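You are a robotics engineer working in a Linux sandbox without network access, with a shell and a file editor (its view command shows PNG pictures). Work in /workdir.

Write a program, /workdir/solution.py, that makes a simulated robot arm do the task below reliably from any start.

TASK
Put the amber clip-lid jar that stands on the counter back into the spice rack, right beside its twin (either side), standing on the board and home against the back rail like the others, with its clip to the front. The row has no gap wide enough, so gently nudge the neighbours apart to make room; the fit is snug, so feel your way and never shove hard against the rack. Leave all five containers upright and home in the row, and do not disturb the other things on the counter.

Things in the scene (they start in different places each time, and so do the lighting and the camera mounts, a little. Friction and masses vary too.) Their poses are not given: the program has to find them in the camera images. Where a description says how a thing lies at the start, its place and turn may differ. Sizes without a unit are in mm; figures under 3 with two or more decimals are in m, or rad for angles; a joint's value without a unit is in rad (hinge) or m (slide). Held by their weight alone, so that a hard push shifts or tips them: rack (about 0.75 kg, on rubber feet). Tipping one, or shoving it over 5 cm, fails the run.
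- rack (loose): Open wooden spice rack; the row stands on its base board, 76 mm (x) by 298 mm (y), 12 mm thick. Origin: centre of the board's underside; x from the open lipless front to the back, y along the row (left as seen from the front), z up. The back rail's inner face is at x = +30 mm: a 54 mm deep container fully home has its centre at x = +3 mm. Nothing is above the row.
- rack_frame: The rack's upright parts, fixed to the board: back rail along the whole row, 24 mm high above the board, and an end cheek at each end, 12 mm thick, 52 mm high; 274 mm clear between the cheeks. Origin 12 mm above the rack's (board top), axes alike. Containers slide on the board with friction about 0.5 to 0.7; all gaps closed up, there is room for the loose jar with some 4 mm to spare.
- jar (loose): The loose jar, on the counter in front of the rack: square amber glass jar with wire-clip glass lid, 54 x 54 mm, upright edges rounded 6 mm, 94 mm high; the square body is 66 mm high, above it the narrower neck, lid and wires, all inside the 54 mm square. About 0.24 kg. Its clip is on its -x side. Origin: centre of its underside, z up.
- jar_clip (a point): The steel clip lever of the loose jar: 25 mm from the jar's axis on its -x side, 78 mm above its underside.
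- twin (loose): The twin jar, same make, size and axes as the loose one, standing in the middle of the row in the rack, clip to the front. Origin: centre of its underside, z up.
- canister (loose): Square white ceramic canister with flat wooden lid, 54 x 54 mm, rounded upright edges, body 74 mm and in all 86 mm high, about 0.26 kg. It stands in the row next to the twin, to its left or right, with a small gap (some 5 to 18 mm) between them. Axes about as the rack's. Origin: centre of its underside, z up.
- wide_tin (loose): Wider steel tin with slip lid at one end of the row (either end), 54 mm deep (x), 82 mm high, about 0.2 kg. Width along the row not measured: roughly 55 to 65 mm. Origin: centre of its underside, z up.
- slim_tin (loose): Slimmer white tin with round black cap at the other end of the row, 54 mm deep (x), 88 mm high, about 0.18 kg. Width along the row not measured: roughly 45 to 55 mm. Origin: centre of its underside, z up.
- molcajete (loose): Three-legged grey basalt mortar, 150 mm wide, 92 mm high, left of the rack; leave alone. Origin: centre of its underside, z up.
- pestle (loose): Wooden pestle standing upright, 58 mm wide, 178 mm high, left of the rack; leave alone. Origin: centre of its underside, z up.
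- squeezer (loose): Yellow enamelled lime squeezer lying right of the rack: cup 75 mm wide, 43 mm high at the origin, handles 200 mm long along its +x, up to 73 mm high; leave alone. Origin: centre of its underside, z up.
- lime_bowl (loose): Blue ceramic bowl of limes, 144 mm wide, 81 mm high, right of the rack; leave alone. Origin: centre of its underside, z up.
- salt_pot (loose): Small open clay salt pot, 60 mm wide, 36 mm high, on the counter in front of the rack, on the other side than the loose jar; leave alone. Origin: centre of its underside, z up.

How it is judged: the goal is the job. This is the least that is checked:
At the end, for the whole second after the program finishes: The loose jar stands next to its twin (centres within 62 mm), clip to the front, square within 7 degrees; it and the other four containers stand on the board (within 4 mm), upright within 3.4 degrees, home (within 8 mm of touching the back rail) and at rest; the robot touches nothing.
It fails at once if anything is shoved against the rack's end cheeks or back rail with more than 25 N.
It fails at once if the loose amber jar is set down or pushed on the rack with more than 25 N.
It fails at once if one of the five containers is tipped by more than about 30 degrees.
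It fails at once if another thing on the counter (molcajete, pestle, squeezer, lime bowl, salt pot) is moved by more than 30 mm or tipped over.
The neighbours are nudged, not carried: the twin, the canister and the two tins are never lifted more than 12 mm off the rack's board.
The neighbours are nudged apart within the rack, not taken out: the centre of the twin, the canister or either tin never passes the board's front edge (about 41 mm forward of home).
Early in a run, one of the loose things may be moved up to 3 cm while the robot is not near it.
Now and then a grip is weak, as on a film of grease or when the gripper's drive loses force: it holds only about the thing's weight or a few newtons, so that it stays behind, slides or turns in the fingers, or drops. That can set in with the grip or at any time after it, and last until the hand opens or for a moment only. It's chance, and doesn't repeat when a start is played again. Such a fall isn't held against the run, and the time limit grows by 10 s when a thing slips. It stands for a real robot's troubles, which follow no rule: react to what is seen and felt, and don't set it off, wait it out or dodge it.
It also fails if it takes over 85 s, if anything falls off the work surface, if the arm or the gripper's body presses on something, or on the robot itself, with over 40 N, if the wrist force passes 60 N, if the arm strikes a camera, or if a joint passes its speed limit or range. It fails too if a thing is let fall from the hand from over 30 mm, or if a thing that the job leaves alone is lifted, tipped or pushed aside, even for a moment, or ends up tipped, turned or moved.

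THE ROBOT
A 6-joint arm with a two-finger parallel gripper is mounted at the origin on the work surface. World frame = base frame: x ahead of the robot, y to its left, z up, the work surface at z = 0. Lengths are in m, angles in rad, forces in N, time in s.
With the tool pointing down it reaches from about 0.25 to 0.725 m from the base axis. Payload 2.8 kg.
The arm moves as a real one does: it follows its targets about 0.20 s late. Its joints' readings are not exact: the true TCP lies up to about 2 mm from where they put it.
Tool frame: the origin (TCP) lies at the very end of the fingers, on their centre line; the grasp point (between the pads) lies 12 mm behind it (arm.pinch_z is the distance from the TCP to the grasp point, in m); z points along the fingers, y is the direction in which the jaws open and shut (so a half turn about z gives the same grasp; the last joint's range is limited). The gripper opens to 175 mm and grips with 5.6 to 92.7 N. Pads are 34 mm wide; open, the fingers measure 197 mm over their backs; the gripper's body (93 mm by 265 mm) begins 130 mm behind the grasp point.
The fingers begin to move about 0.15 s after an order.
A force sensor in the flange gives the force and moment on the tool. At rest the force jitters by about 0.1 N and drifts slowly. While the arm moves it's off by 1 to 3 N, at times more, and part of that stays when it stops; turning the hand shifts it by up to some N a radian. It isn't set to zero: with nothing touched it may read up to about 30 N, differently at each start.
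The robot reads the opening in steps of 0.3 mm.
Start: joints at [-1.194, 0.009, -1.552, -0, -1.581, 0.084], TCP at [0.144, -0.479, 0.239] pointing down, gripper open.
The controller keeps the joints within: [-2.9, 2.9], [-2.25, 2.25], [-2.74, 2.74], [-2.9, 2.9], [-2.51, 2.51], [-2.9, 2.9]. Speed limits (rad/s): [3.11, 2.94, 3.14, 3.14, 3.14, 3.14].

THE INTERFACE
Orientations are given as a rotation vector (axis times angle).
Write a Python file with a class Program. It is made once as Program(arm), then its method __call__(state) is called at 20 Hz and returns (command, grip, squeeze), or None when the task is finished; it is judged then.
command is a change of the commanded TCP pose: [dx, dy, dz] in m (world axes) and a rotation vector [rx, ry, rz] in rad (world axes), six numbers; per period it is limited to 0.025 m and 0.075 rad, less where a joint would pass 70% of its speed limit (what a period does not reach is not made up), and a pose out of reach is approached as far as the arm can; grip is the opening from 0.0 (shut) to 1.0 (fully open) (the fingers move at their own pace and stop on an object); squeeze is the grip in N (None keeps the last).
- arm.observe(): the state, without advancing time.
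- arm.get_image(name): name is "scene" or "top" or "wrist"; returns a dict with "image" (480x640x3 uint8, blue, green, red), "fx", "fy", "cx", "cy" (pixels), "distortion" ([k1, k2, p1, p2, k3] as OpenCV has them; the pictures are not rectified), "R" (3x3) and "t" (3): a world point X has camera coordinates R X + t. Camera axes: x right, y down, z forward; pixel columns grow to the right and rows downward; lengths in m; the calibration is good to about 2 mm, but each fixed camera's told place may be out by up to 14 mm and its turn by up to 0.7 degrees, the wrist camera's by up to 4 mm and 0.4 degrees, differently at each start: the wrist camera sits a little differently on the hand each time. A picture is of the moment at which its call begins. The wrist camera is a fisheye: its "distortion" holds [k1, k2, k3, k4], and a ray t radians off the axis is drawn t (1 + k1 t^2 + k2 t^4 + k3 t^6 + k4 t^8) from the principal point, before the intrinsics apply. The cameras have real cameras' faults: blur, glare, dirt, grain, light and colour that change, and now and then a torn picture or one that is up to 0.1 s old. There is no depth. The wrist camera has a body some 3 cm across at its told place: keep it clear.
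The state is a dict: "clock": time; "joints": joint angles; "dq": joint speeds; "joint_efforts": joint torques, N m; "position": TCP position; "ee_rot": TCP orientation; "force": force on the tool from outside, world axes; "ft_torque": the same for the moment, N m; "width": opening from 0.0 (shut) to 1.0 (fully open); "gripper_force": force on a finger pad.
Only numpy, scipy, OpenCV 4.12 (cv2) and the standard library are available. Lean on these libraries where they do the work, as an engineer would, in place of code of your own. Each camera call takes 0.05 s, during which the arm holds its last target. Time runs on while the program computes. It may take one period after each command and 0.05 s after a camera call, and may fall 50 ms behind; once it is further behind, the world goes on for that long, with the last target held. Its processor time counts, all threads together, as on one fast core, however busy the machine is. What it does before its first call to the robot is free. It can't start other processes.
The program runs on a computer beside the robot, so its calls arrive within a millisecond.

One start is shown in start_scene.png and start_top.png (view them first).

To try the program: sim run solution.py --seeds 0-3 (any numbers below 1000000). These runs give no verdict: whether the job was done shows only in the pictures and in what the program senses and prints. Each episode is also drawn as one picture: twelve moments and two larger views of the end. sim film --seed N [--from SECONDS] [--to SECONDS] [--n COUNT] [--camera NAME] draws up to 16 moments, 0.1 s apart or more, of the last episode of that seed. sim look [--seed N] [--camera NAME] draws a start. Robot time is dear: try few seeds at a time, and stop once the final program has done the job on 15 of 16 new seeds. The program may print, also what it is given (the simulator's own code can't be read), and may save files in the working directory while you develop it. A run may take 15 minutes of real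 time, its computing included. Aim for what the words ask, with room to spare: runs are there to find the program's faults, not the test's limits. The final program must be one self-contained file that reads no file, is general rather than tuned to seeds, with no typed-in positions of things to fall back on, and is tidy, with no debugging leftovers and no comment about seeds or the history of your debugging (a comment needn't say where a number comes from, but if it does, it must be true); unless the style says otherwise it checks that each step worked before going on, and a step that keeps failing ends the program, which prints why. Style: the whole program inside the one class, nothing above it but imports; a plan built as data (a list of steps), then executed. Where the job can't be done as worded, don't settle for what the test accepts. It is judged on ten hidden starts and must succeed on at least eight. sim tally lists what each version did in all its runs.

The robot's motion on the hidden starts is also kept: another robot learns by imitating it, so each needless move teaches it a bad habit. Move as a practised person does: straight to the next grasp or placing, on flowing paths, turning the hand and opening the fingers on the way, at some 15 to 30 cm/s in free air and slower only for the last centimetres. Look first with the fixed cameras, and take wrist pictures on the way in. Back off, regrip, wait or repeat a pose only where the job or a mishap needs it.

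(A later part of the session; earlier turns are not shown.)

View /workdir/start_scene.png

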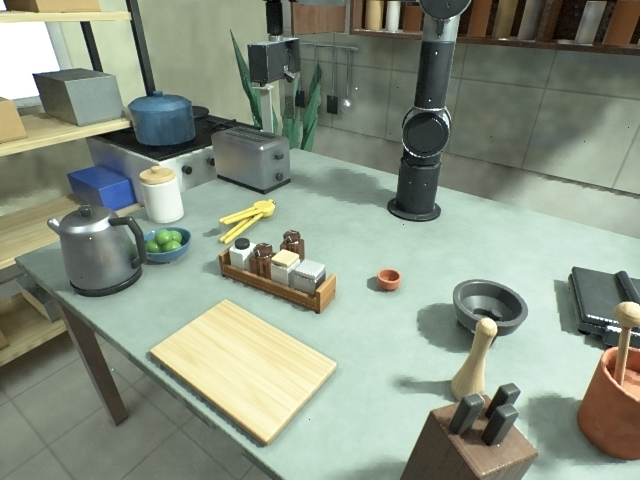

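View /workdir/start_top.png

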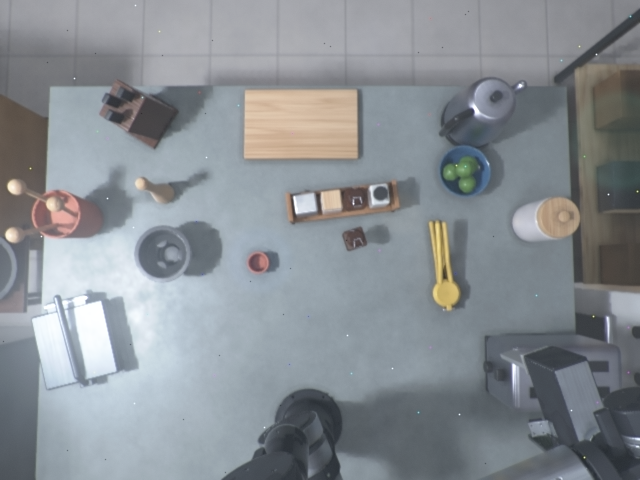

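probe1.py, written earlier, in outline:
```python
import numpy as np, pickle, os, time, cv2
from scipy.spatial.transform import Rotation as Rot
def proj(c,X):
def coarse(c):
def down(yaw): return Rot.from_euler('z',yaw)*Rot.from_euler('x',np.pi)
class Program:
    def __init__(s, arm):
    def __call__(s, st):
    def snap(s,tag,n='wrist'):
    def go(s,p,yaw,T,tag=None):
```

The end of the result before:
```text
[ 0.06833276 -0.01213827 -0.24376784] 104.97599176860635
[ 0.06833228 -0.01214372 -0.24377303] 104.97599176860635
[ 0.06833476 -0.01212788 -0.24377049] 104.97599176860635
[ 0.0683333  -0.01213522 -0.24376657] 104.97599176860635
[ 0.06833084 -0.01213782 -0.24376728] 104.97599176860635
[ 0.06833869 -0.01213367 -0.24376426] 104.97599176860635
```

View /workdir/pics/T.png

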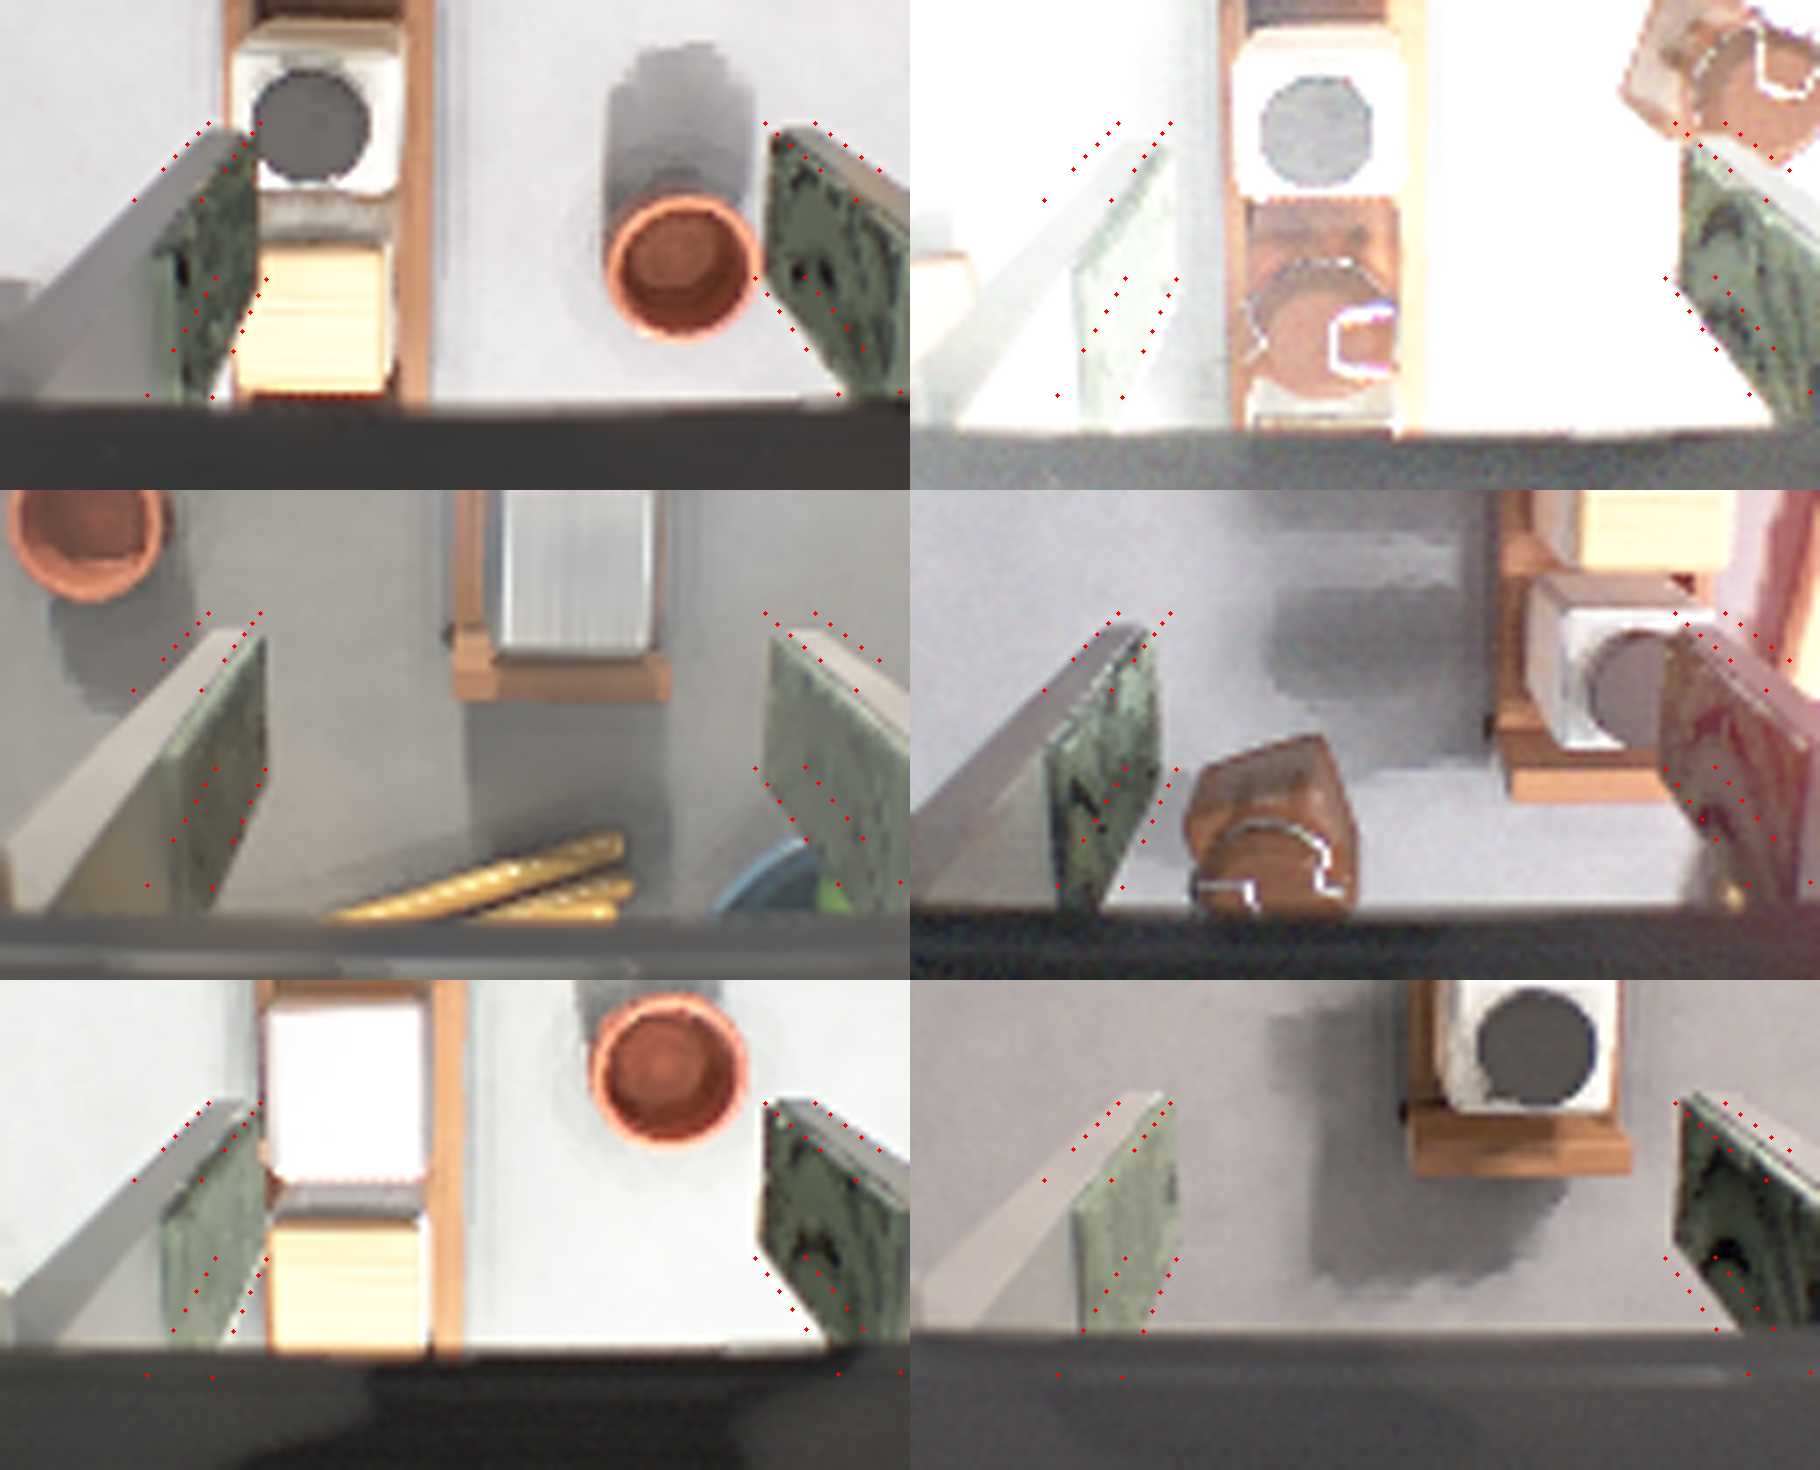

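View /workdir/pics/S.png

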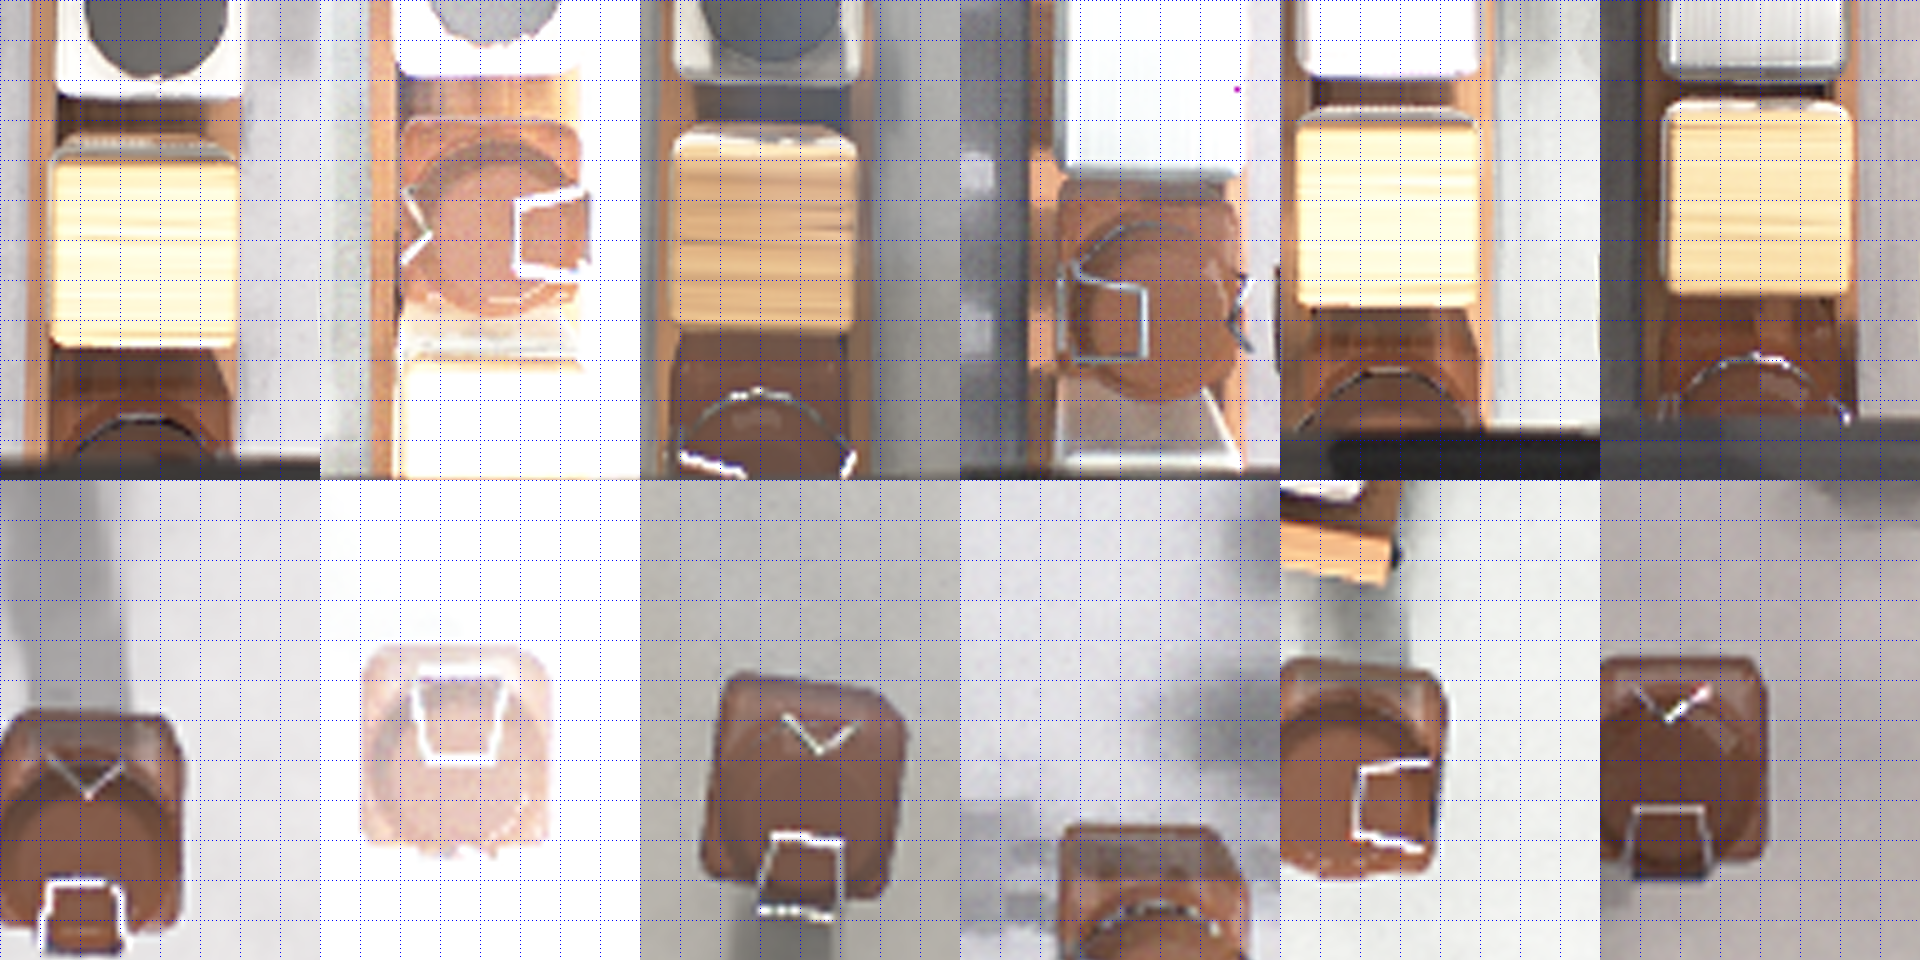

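```bash
cd /workdir; cat > vis.py <<'E'
import cv2
import numpy as np
from scipy.optimize import minimize
from scipy.spatial.transform import Rotation


class Program:
    BOARD = 0.016
    HOME = 0.003
    HALF = 0.027
    WARM, BRIGHT, ANY, WIRE = range(4)
    G = dict(lid=.0245,ux=-.006,uy=.0085,uz=.093,lx=-.0245,ly=.011,lz=.088,vx=.017,vz=.089,wx=.025,wy=.010,wz=.076,rr=.0235,rz=.073,pad=.017,back=.038,rx=.038)

    @staticmethod
    def turn(yaw):
        c, s = np.cos(yaw), np.sin(yaw)
        return np.array([[c, -s, 0], [s, c, 0], [0, 0, 1.0]])

    def to_world(self, pose, local):
        return pose + self.turn(pose[2]) @ np.asarray(local, float)

    def to_local(self, pose, other):
        return self.turn(-pose[2]) @ (other - pose)

    @staticmethod
    def sample(pic, points):
        rays = points.reshape(-1, 3) @ pic["R"].T + pic["t"]
        if pic["fisheye"]:
            uv = cv2.fisheye.distortPoints((rays[:, :2] / rays[:, 2:])[None], pic["K"], pic["D"])
        else:
            uv = cv2.projectPoints(rays, np.zeros(3), np.zeros(3), pic["K"], pic["D"])[0]
        uv = uv.reshape(*points.shape[:2], 2).astype(np.float32)
        return np.log(cv2.remap(pic["image"], uv, None, cv2.INTER_LINEAR, borderMode=cv2.BORDER_REPLICATE) + np.float32(8))

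    @staticmethod
    def line(a, b, kind, foot=None, pitch=0.003):
        """Rows of (x, y, z, z of the face's foot, normal x, normal y, kind); the normal points to the right of a-b."""
        a, b = np.array(a), np.array(b)
        length = np.linalg.norm((b - a)[:2])
        n = max(2, round(length / pitch))
        p = a + (b - a) * ((np.arange(n) + 0.5) / n)[:, None]
        rest = np.tile([(b - a)[1] / length, (a - b)[0] / length, kind], (n, 1))
        return np.column_stack([p, p[:, 2] if foot is None else np.full(n, foot), rest])

    def square(self, half, z, kind, foot=None):
        c = half - 0.006
        ends = [((half, -c), (half, c)), ((c, half), (-c, half)), ((-half, c), (-half, -c)), ((-c, -half), (c, -half))]
        return np.vstack([self.line((*a, z), (*b, z), kind, foot) for a, b in ends])

    def rack_model(self):
        b = self.BOARD; r=self.G['rx']; k=self.G['back']
        parts = [self.line((-r, 0.13, b), (-r, -0.13, b), self.WARM, b - 0.012, 0.007),
                 self.line((k, -0.13, b + 0.024), (k, 0.13, b + 0.024), self.WARM, b - 0.012, 0.007)]
        z = b + 0.052
        for s in (1, -1):
            parts += [self.line((s * 0.035, s * 0.149, z), (-s * 0.035, s * 0.149, z), self.WARM, b - 0.012),
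                      self.line((s * r, s * 0.138, z), (s * r, s * 0.148, z), self.WARM),
                      self.line((-s * r, s * 0.148, z), (-s * r, s * 0.138, z), self.WARM)]
        return np.vstack(parts)

    def wire_model(self):
        g=self.G
        parts = [self.line((g['ux'], -g['uy'], g['uz']), (g['ux'], g['uy'], g['uz']), self.WIRE, pitch=0.0015)]
        for s in (1, -1):
            parts += [self.line((g['ux'], s * g['uy'], g['uz']), (g['lx'], s * g['ly'], g['lz']), self.WIRE, pitch=0.0015),
                      self.line((g['vx'], 0, g['vz']), (g['wx'], s * g['wy'], g['wz']), self.WIRE, pitch=0.002)]
        return np.vstack(parts)

    def pad_model(self, pic):
        h = pic["opening"] / 2; w=self.G['pad']
        parts=[]
        for s in (1,-1):
            parts.append(self.line((-w+.002,s*h,0),(w-.002,s*h,0),self.ANY,pitch=.002))
            for x in (w,-w):
                e=self.line((x,0,0.002),(x,.03,0.032),self.ANY,pitch=.002); e[:,1]=s*h
                parts.append(e)
            parts.append(self.line((w,s*(h+.001),0),(w,s*(h+.008),0),self.ANY,pitch=.0015))
        return np.vstack(parts)

    def hidden(self, pic, points, boxes):
        """Which points lie behind one of the boxes (pose, half x, half y, z from, z to) as the camera sees them."""
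        out = np.zeros(len(points), bool)
        for pose, hx, hy, z0, z1 in boxes + pic["boxes"]:
            origin, turn = np.r_[pose[:2], 0], self.turn(pose[2])
            start, ray = (pic["eye"] - origin) @ turn, (points - pic["eye"]) @ turn + 1e-9
            a, b = ([-hx, -hy, z0] - start) / ray, ([hx, hy, z1] - start) / ray
            enter, leave = np.minimum(a, b).max(1), np.maximum(a, b).min(1)
            out |= (enter < leave) & (enter < 1) & (leave > 0)
        return out

    def fit(self, pic, model, pose, base, span, boxes=(), dbg=None):
        pose, span = np.array(pose, float), np.array(span, float)
        pixel = np.linalg.norm(pic["eye"] - np.r_[pose[:2], base + model[:, 2].mean()]) / pic["K"][0, 0]
        lever = model[:, 0] * model[:, 5] - model[:, 1] * model[:, 4]
        gain = np.column_stack([model[:, 4:6], lever])
        while True:
            turn = self.turn(pose[2])
            points = model[:, :3] @ turn.T + np.r_[pose[:2], base]
            normals = model[:, 4:6] @ turn[:, :2].T
            facing = ((pic["eye"] - points) * normals).sum(1) > 0
            points[facing, 2] = base + model[facing, 3]
            seen = ~self.hidden(pic, points + 0.001 * normals, list(boxes))
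            if seen.sum() < 10:
                return pose, 0.0
            step = (np.abs(gain[seen]) * span).max() / 5
            last = step < 0.35 * pixel
            blur = max(0.5 * pixel, 0.5 * step)
            pitch = blur / 2
            n = int(((np.abs(gain[seen]) @ span).max() + 4*pixel) / pitch) + 4
            offsets = np.arange(-n, n + 1) * pitch
            colour = self.sample(pic, points[seen, None] + offsets[:, None] * normals[seen, None])
            table = self.response(colour, model[seen, 6].astype(int))
            axes = [np.linspace(-s, s, 11 if s else 1) for s in span]
            grid = np.stack(np.meshgrid(*axes), -1).reshape(-1, 3)
            index = grid @ gain[seen].T / pitch + n
            rows = np.broadcast_to(np.arange(len(table)), index.shape)
            scores = cv2.remap(table, index.astype(np.float32), rows.astype(np.float32), cv2.INTER_LINEAR).mean(1)
            pose = self.to_world(pose, grid[scores.argmax()])
            if dbg is not None: dbg[:]=[points[seen]]
            if step < 0.15 * pixel:
                return pose, float(scores.max())
            span = span * 0.3

    def response(self, colour, kinds):
        smooth = cv2.GaussianBlur(colour, (13, 1), 2)
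        slope = np.gradient(smooth, axis=1)
        light = smooth.mean(2)
        wire = np.abs(light - (np.roll(light, 6, 1) + np.roll(light, -6, 1)) / 2)
        wire = np.maximum(light - np.maximum(np.roll(light, 6, 1), np.roll(light, -6, 1)),0) + 0.5*np.maximum(np.minimum(np.roll(light, 6, 1), np.roll(light, -6, 1))-light,0)
        wire[:, :6] = wire[:, -6:] = 0
        maps = np.stack([-slope @ np.float32([-0.5, -0.5, 1]), -slope.mean(2), np.linalg.norm(slope, axis=2), wire])
        table = maps[kinds, np.arange(len(kinds))]
        floor = np.float32([0.01, 0.03, 0.03, 0.1])[kinds]
        return (table / (np.abs(table).max(1) + floor)[:, None]).astype(np.float32)

    def prepare(self, pic, st, name, bias=(0,0,0)):
        R = np.array(pic["R"]); eye = -R.T @ pic["t"]
        M = Rotation.from_rotvec(st["ee_rot"]).as_matrix()
        hand = np.r_[st["position"][:2], np.arctan2(M[1, 0], M[0, 0])]; z=st["position"][2]
        boxes=[]; op=st['width']*.175
        if name=='wrist':
            eye = eye + self.turn(hand[2]) @ bias
            boxes=[(self.to_world(hand,(0,s*(op/2+.0055),0)),.019,.008,z-.001,z+.15) for s in(1,-1)]
            boxes.append((self.to_world(hand,(-.1,0,0)),.124,.3,z+.14,z+.141))
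        return dict(image=pic["image"].astype(np.float32), R=R, t=-R @ eye, eye=eye, fisheye=name == "wrist", boxes=boxes,hand=hand,z=z,opening=op,
                    K=np.array([[pic["fx"], 0, pic["cx"]], [0, pic["fy"], pic["cy"]], [0, 0, 1]]), D=np.array(pic["distortion"], float))
E
cat > t1.py <<'E'
import pickle,glob,cv2,numpy as np,time
from vis import Program
from probe1 import coarse
np.set_printoptions(precision=1,suppress=True,linewidth=200)
p=Program();U=np.array([1e3,1e3,57.3])
for f in sorted(glob.glob('data/fly_*')):
    P,log=pickle.load(open(f,'rb'));print(f)
    r,j=coarse(P[0]);top=p.prepare(P[0],P[0]['st'],'top')
    rack,s=p.fit(top,p.rack_model(),r[1:],0,(.01,.01,.06));print(' top rack',rack*U,round(s,2))
    jar,s=p.fit(top,p.square(.027,.066,p.WARM,0),j[1:],0,(.008,.008,.7));
    sc=[p.fit(top,p.wire_model(),jar+[0,0,k*np.pi/2],0,(.002,.002,0))[1] for k in range(4)];print(' top jar',jar*U,round(s,2),np.array(sc)*100)
    B=[]
    for c in P:
        if c['name']!='wrist':continue
        w=p.prepare(c,c['st'],'wrist');w['boxes']=w['boxes'][2:];t=time.time()
        h,s=p.fit(w,p.pad_model(w),w['hand'],w['z'],(.007,.007,0));b=-p.to_local(w['hand'],h);B.append(b)
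        print('   pads',c['tag'],b*U,round(s,2),round(time.time()-t,3))
    b=np.median(B,0)
    for c in P:
        if c['name']!='wrist' or c['tag']=='start':continue
        w=p.prepare(c,c['st'],'wrist',b);t=time.time()
        if c['tag'][0]=='r':
            q,s=p.fit(w,p.rack_model(),rack,0,(.045,.045,.05),[(p.to_world(rack,(.003,0,0)),0,0,0,.1)]);print('   rack',c['tag'],q*U,round(s,2),round(time.time()-t,3))
        else:
            q,s=p.fit(w,p.square(.027,.066,p.WARM,0),jar,0,(.035,.035,.15));
            sc=[p.fit(w,p.wire_model(),q+[0,0,k*np.pi/2],0,(.003,.003,0)) for k in range(4)]
            print('   jar',c['tag'],q*U,round(s,2),np.array([x[1] for x in sc])*100,p.to_local(max(sc,key=lambda x:x[1])[0],q)*U,round(time.time()-t,3))
E
python3 t1.py
```

```text
data/fly_16941607.pkl
 top rack [ 662.  -164.8    1.8] 0.59
 top jar [466.4  10.4 -11.3] 0.55 [ 6.2  7.4  4.  40. ]
   pads start [ 1.5 -2.  -0. ] 0.49 0.013
   pads r22 [-1.   1.4 -0. ] 0.42 0.014
   pads r17 [-0.7  1.4 -0. ] 0.44 0.014
   pads r13 [-1.2 -0.7 -0. ] 0.42 0.014
   pads r06 [-1.6 -0.7 -0. ] 0.43 0.013
   pads j17 [-0.7  1.4 -0. ] 0.4 0.01
   pads j12 [-0.7  1.4 -0. ] 0.41 0.011
   rack r22 [ 662.3 -149.5    1.5] 0.78 0.019
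   rack r17 [ 661.7 -152.6    0.9] 0.77 0.025
   rack r13 [ 661.4 -153.1    0.8] 0.75 0.026
   rack r06 [ 660.6 -153.3    0.8] 0.68 0.028
   jar j17 [489.2  14.5 -12.8] 0.54 [ 4.2  7.4  7.4 47.6] [  -3.    -0.2 -270. ] 0.037
   jar j12 [490.8  14.4 -13.9] 0.49 [ 5.3  7.5  9.7 45.6] [  -3.     1.8 -270. ] 0.037
data/fly_16942327.pkl
 top rack [599.8 -82.4 -11.8] 0.58
 top jar [ 434.3 -136.9  -32. ] 0.51 [ 5.1 45.5  6.   6.7]
   pads start [ 4.1 -1.4 -0. ] 0.28 0.011
   pads r22 [ 1.3  2.4 -0. ] 0.36 0.016
   pads r17 [ 1.1  2.4 -0. ] 0.3 0.016
   pads r13 [ 1.5  2.4 -0. ] 0.31 0.014
   pads r06 [ 4.6  1.8 -0. ] 0.3 0.011
   pads j17 [ 1.5  2.4 -0. ] 0.32 0.015
   pads j12 [ 1.5  2.4 -0. ] 0.27 0.015
   rack r22 [596.7 -82.5 -12.3] 0.58 0.028
   rack r17 [594.6 -81.9 -12.9] 0.47 0.046
   rack r13 [595.2 -82.1 -12.9] 0.46 0.036
   rack r06 [592.7 -82.  -11.3] 0.53 0.039
   jar j17 [ 431.5 -159.7  -30.2] 0.44 [ 8.5 35.4  4.2  7.2] [ -3.5  -1.2 -90. ] 0.039
   jar j12 [ 431.6 -156.8  -30.4] 0.38 [ 2.8 31.9  2.5  5.1] [ -1.2   0.  -90. ] 0.039
data/fly_16943612.pkl
 top rack [ 589.8 -107.1   -9.8] 0.57
 top jar [555.1 182.9 -95.6] 0.48 [11.3  5.9 23.9  8.4]
   pads start [ 2.4  0.8 -0. ] 0.39 0.012
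   pads r22 [ 3.7  1.  -0. ] 0.47 0.013
   pads r17 [ 3.7  1.  -0. ] 0.47 0.013
   pads r13 [ 3.7  1.  -0. ] 0.47 0.012
   pads r06 [ 3.7  1.  -0. ] 0.48 0.012
   pads j17 [ 3.5  1.  -0. ] 0.47 0.012
   pads j12 [ 2.7  1.  -0. ] 0.46 0.011
   rack r22 [ 579.2 -108.   -10.2] 0.64 0.033
   rack r17 [ 577.4 -108.5  -10.5] 0.7 0.027
   rack r13 [ 577.2 -108.5   -9.8] 0.67 0.023
   rack r06 [ 577.  -109.6   -9.9] 0.64 0.03
   jar j17 [558.2 190.9 -97.4] 0.46 [ 5.7  4.9 45.5  7.4] [  -2.4    0.6 -180. ] 0.041
   jar j12 [559.2 189.9 -97.4] 0.47 [ 8.7  8.  43.4  6.5] [  -2.6   -0.8 -180. ] 0.041
data/fly_16943686.pkl
 top rack [621.1 179.1   9.7] 0.53
 top jar [507.5  -2.1 -63.4] 0.49 [ 8.  18.5  7.4  5.6]
   pads start [-2.8 -4.2 -0. ] 0.3 0.008
   pads r22 [ 0.1 -2.4 -0. ] 0.49 0.008
   pads r17 [ 1.3 -2.  -0. ] 0.41 0.008
   pads r13 [ 1.9 -1.8 -0. ] 0.39 0.008
   pads r06 [ 1.1 -2.  -0. ] 0.47 0.011
   pads j17 [ 1.3 -2.1 -0. ] 0.44 0.012
   pads j12 [ 1.3 -2.2 -0. ] 0.46 0.012
   rack r22 [633.8 161.1   9.8] 0.62 0.028
   rack r17 [632.6 160.8   9.6] 0.71 0.024
   rack r13 [632.6 160.8   9.6] 0.69 0.023
   rack r06 [633.2 160.5   9.6] 0.65 0.029
   jar j17 [532.   -5.8 -73.5] 0.21 [9.7 5.9 7.7 9.8] [   2.3   -1.4 -270. ] 0.039
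   jar j12 [546.2 -32.  -57.8] 0.44 [ 9.9 38.4 11.5  6.8] [ -1.   -1.9 -90. ] 0.034
data/fly_17016134.pkl
 top rack [562.1 -95.6 -10. ] 0.62
 top jar [540.  115.1 -94.2] 0.45 [ 4.6 12.4 12.8  6. ]
   pads start [-1.6 -0.4 -0. ] 0.52 0.012
   pads r22 [-3.   0.4 -0. ] 0.49 0.012
   pads r17 [-2.8  0.4 -0. ] 0.54 0.012
   pads r13 [-3.   0.4 -0. ] 0.54 0.014
   pads r06 [-3.5  0.4 -0. ] 0.43 0.014
   pads j17 [-1.1 -0.  -0. ] 0.57 0.014
   pads j12 [-1.1 -0.  -0. ] 0.57 0.012
   rack r22 [574.3 -92.9  -8.9] 0.66 0.017
   rack r17 [574.1 -94.9 -10. ] 0.78 0.027
   rack r13 [573.8 -94.8 -10. ] 0.74 0.026
   rack r06 [573.3 -94.7 -10. ] 0.66 0.033
   jar j17 [572.2 110.4 -92.6] 0.42 [ 7.5 52.3  4.7  6.1] [  0.   0. -90.] 0.038
   jar j12 [569.4 108.7 -87.5] 0.41 [ 9.  33.5  8.1  4.8] [ -3.  -3. -90.] 0.03
data/fly_17016440.pkl
 top rack [562.2  88.1  -5.6] 0.52
 top jar [ 445.7 -202.3  -90.7] 0.45 [ 6.6  4.6 36.1  7.5]
   pads start [-3.6  0.4 -0. ] 0.47 0.011
   pads r22 [-4.3  1.4 -0. ] 0.44 0.012
   pads r17 [-4.6  1.4 -0. ] 0.47 0.011
   pads r13 [-4.8  1.4 -0. ] 0.49 0.012
   pads r06 [-4.5  1.4 -0. ] 0.55 0.013
   pads j17 [-4.7  1.4 -0. ] 0.48 0.011
   pads j12 [-4.1  1.4 -0. ] 0.45 0.012
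   rack r22 [563.3  88.   -6.1] 0.67 0.035
   rack r17 [561.2  86.6  -5.8] 0.77 0.031
   rack r13 [561.2  86.6  -5.8] 0.77 0.029
   rack r06 [561.2  86.   -6. ] 0.7 0.028
   jar j17 [ 426.  -197.1  -91.5] 0.53 [ 9.6  9.8 49.5  6.6] [  -2.4   -1.  -180. ] 0.04
   jar j12 [ 424.1 -197.3  -90.2] 0.53 [ 6.6  6.5 44.1  9.3] [  -2.4    0.6 -180. ] 0.043
```

```bash
cd /workdir; cat > t2.py <<'E'
import pickle,glob,cv2,numpy as np,time
from vis import Program
from probe1 import coarse
p=Program()
def uv(w,X):
    r=X@w['R'].T+w['t'];return cv2.fisheye.distortPoints((r[:,:2]/r[:,2:])[None],w['K'],w['D'])[0]
def draw(w,L,size=(70,70),k=6):
    U=[uv(w,X) for X in L];c=(U[0].min(0)+U[0].max(0))/2;o=(c-np.array(size)/2).astype(int)
    im=cv2.resize(w['image'][o[1]:o[1]+size[1],o[0]:o[0]+size[0]].astype('u1'),None,fx=k,fy=k,interpolation=cv2.INTER_CUBIC)
    for u,col in zip(U,[(255,0,0),(0,200,0)]):
        for q in (u-o+.5)*k: cv2.circle(im,tuple(int(round(v)) for v in q),1,col,-1)
    return im
if __name__=='__main__':
  A=[]
  for f in sorted(glob.glob('data/fly_*')):
    P,log=pickle.load(open(f,'rb'))
    r,j=coarse(P[0]);top=p.prepare(P[0],P[0]['st'],'top')
    jar,s=p.fit(top,p.square(.027,.066,p.WARM,0),j[1:],0,(.008,.008,.7));
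    W={c['tag']:p.prepare(c,c['st'],'wrist') for c in P if c['name']=='wrist'}
    w=W['j12'];d=[];e=[]
    q,s=p.fit(w,p.square(.027,.066,p.WARM,0),jar,0,(.035,.035,.15),dbg=d)
    q2=max([p.fit(w,p.wire_model(),q+[0,0,k*np.pi/2],0,(.003,.003,0)) for k in range(4)],key=lambda x:x[1])[0];p.fit(w,p.wire_model(),q2,0,(.001,.001,0),dbg=e)
    a=draw(w,d+e,(50,50),8)
    w=W['r13'];q,s=p.fit(w,p.rack_model(),r[1:],0,(.045,.045,.05),dbg=d);b=draw(w,d,(70,134),3)[:400]
    w['boxes']=w['boxes'][2:];p.fit(w,p.pad_model(w),w['hand'],w['z'],(.007,.007,0),dbg=d);c=draw(w,d,(130,50),8)
    A.append(np.hstack([a,b,c]))
  cv2.imwrite('pics/T.png',np.vstack(A))
E
python3 t2.py
```

View /workdir/pics/T.png

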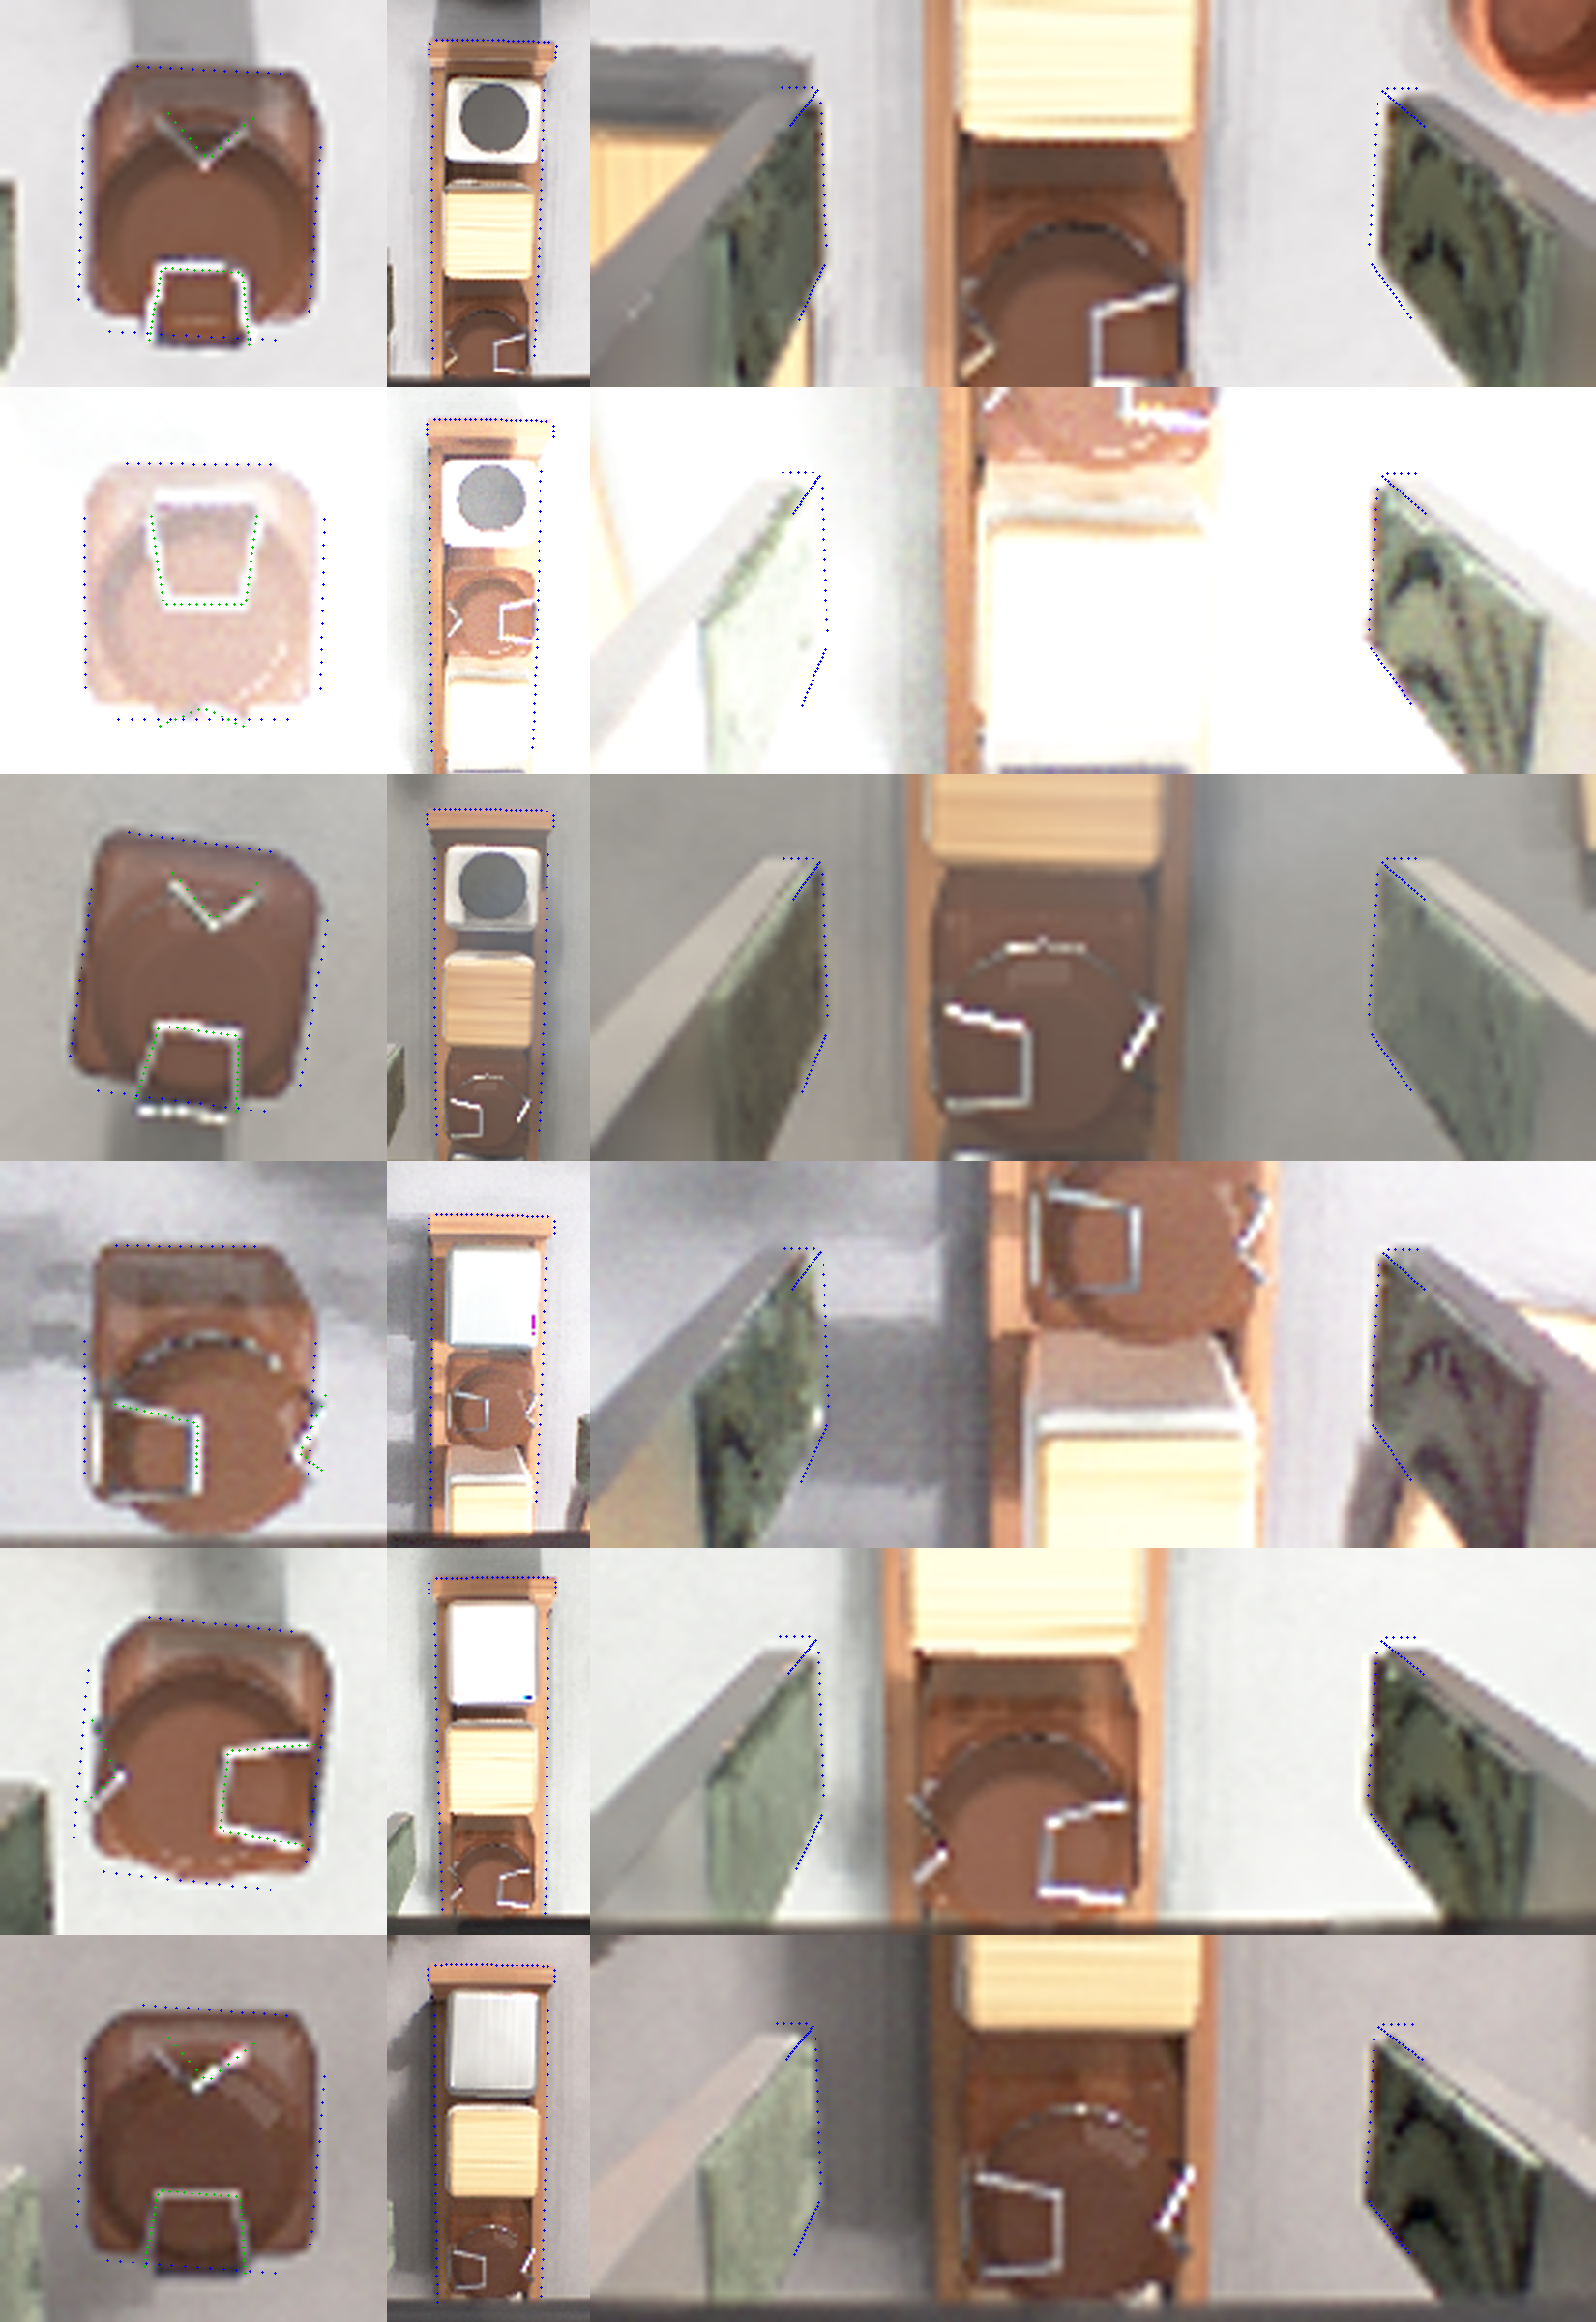

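```bash
cd /workdir; python3 - <<'E'
s=open('vis.py').read()
a=s.index('    def pad_model');b=s.index('    def hidden')
s=s[:a]+'''    def pad_model(self, pic):
        g=self.G;h = pic["opening"] / 2+g['gap']; w=g['pad']
        parts=[]
        for s in (1,-1):
            parts.append(self.line((-w+.002,s*h,g['tip']),(w-.002,s*h,g['tip']),self.ANY,pitch=.002))
            e=self.line((-w,0,0.005),(-w,.05,0.055),self.ANY,pitch=.003); e[:,1]=s*h
            parts.append(e)
            e=self.line((w,0,0.005),(w,.065,0.07),self.ANY,pitch=.004); e[:,1]=s*(h+g['t0']+e[:,2]*g['t1']);e[:,0]=g['fw']
            parts.append(e)
            e=self.line((w,0,0.005),(w,.065,0.07),self.ANY,pitch=.006); e[:,1]=s*(h+g['p0'])
            parts.append(e)
        return np.vstack(parts)

    def jar_model(self):
        return np.vstack([self.square(self.G['jh'],self.G['sh'],self.WARM,self.G['jf']),self.wire_model()])

'''+s[b:]
s=s.replace("rx=.038)","rx=.038,gap=.001,tip=.001,t0=.009,t1=.02,fw=.017,p0=.001,jh=.027,sh=.058,jf=.002)")
s=s.replace("blur = max(0.5 * pixel","blur = max(0.65 * pixel").replace("np.roll(light, 6, 1)","np.roll(light, 5, 1)").replace("np.roll(light, -6, 1)","np.roll(light, -5, 1)")
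open('vis.py','w').write(s)
E
cat > t3.py <<'E'
import pickle,glob,cv2,numpy as np,time,sys
from vis import Program
from probe1 import coarse
np.set_printoptions(precision=1,suppress=True,linewidth=200)
p=Program();U=np.array([1e3,1e3,57.3])
D=[]
for f in sorted(glob.glob('data/fly_*')):
    P,log=pickle.load(open(f,'rb'))
    r,j=coarse(P[0]);top=p.prepare(P[0],P[0]['st'],'top')
    jar,s=p.fit(top,p.square(.027,.058,p.WARM,0),j[1:],0,(.008,.008,.7));
    W={c['tag']:p.prepare(c,c['st'],'wrist') for c in P if c['name']=='wrist'}
    q,s=p.fit(W['j12'],p.square(.027,.058,p.WARM,0),jar,0,(.04,.04,.1))
    q=max([p.fit(W['j12'],p.jar_model(),q+[0,0,k*np.pi/2],0,(.003,.003,.1)) for k in range(4)],key=lambda x:x[1])[0]
    D.append((W,q))
def tune(keys,f):
    best=f();print(best)
    for st in (.002,.001,.0005):
      for _ in range(2):
        for k in keys:
            m=st*(20 if k=='t1' else 3 if k[-1]=='z' or k in('sh','jf','tip') else 1)
            for d in (m,-m):
                p.G[k]+=d;s=f()
                if s>best:best=s;break
                p.G[k]-=d
    print(best,{k:round(p.G[k],4) for k in keys})
def pads(v=0):
    S=[]
    for W,q in D:
        o=[]
        for t in ('r22','r13','r06','j17','j12'):
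            w=dict(W[t]);w['boxes']=w['boxes'][2:];h,s=p.fit(w,p.pad_model(w),w['hand'],w['z'],(.007,.007,0));S.append(s);o+=list(-p.to_local(w['hand'],h)[:2]*1e3)
        if v:print(np.array(o))
    return np.mean(S)
def jars(v=0):
    S=[]
    for W,q in D:
        o=[]
        for t in ('j17','j12'):
            h,s=p.fit(W[t],p.jar_model(),q,0,(.004,.004,.08));S.append(s);o+=list(h*U)+[s*100]
        if v:print(np.array(o))
    return np.mean(S)
if sys.argv[1]=='p':tune(['gap','tip','t0','t1','fw','p0','pad'],pads);pads(1)
else: tune('sh jf jh ux uy uz lx ly lz vx vz wx wy wz'.split(),jars);jars(1)
E
export OMP_NUM_THREADS=1; python3 t3.py p > p.txt & python3 t3.py j; wait; cat p.txt
```

```text
0.4921295493841171
0.6278828928867976 {'sh': 0.055, 'jf': 0.0005, 'jh': 0.0265, 'ux': -0.004, 'uy': 0.0075, 'uz': 0.09, 'lx': -0.018, 'ly': 0.011, 'lz': 0.0865, 'vx': 0.0175, 'vz': 0.0845, 'wx': 0.025, 'wy': 0.008, 'wz': 0.085}
[487.9  13.8 256.3  68.9 487.9  13.8 257.2  69.2]
[ 430.3 -154.8   58.9   57.   430.7 -154.6   57.2   51.2]
[559.9 186.6  82.   64.6 559.9 186.6  82.   67.8]
[544.1 -34.7  29.5  50.9 543.8 -34.2  30.9  59.2]
[570.  107.7  -5.5  66.1 570.  107.4  -5.7  63.8]
[ 425.9 -192.5   89.4   66.3  425.9 -192.5   89.4   68.4]
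0.5142547309398651
0.563718847433726 {'gap': 0.001, 'tip': -0.002, 't0': 0.0095, 't1': 0.02, 'fw': 0.017, 'p0': -0.001, 'pad': 0.016}
[0.4 0.4 0.4 0.4 0.4 0.4 0.4 0.4 0.4 0.4]
[2.7 1.8 2.7 1.8 2.7 1.4 2.7 1.8 2.7 1.8]
[3.4 1.4 3.4 1.4 3.4 1.4 3.6 1.4 3.6 1.4]
[ 2.1 -2.4  2.5 -2.4  2.1 -2.4  2.1 -2.3  2.1 -2.3]
[-0.4  0.4 -0.4  0.4 -0.5 -0.  -0.8 -0.  -0.6  0. ]
[-2.4  1.4 -2.4  1.4 -2.4  1.4 -2.4  1.4 -2.4  1.4]
```

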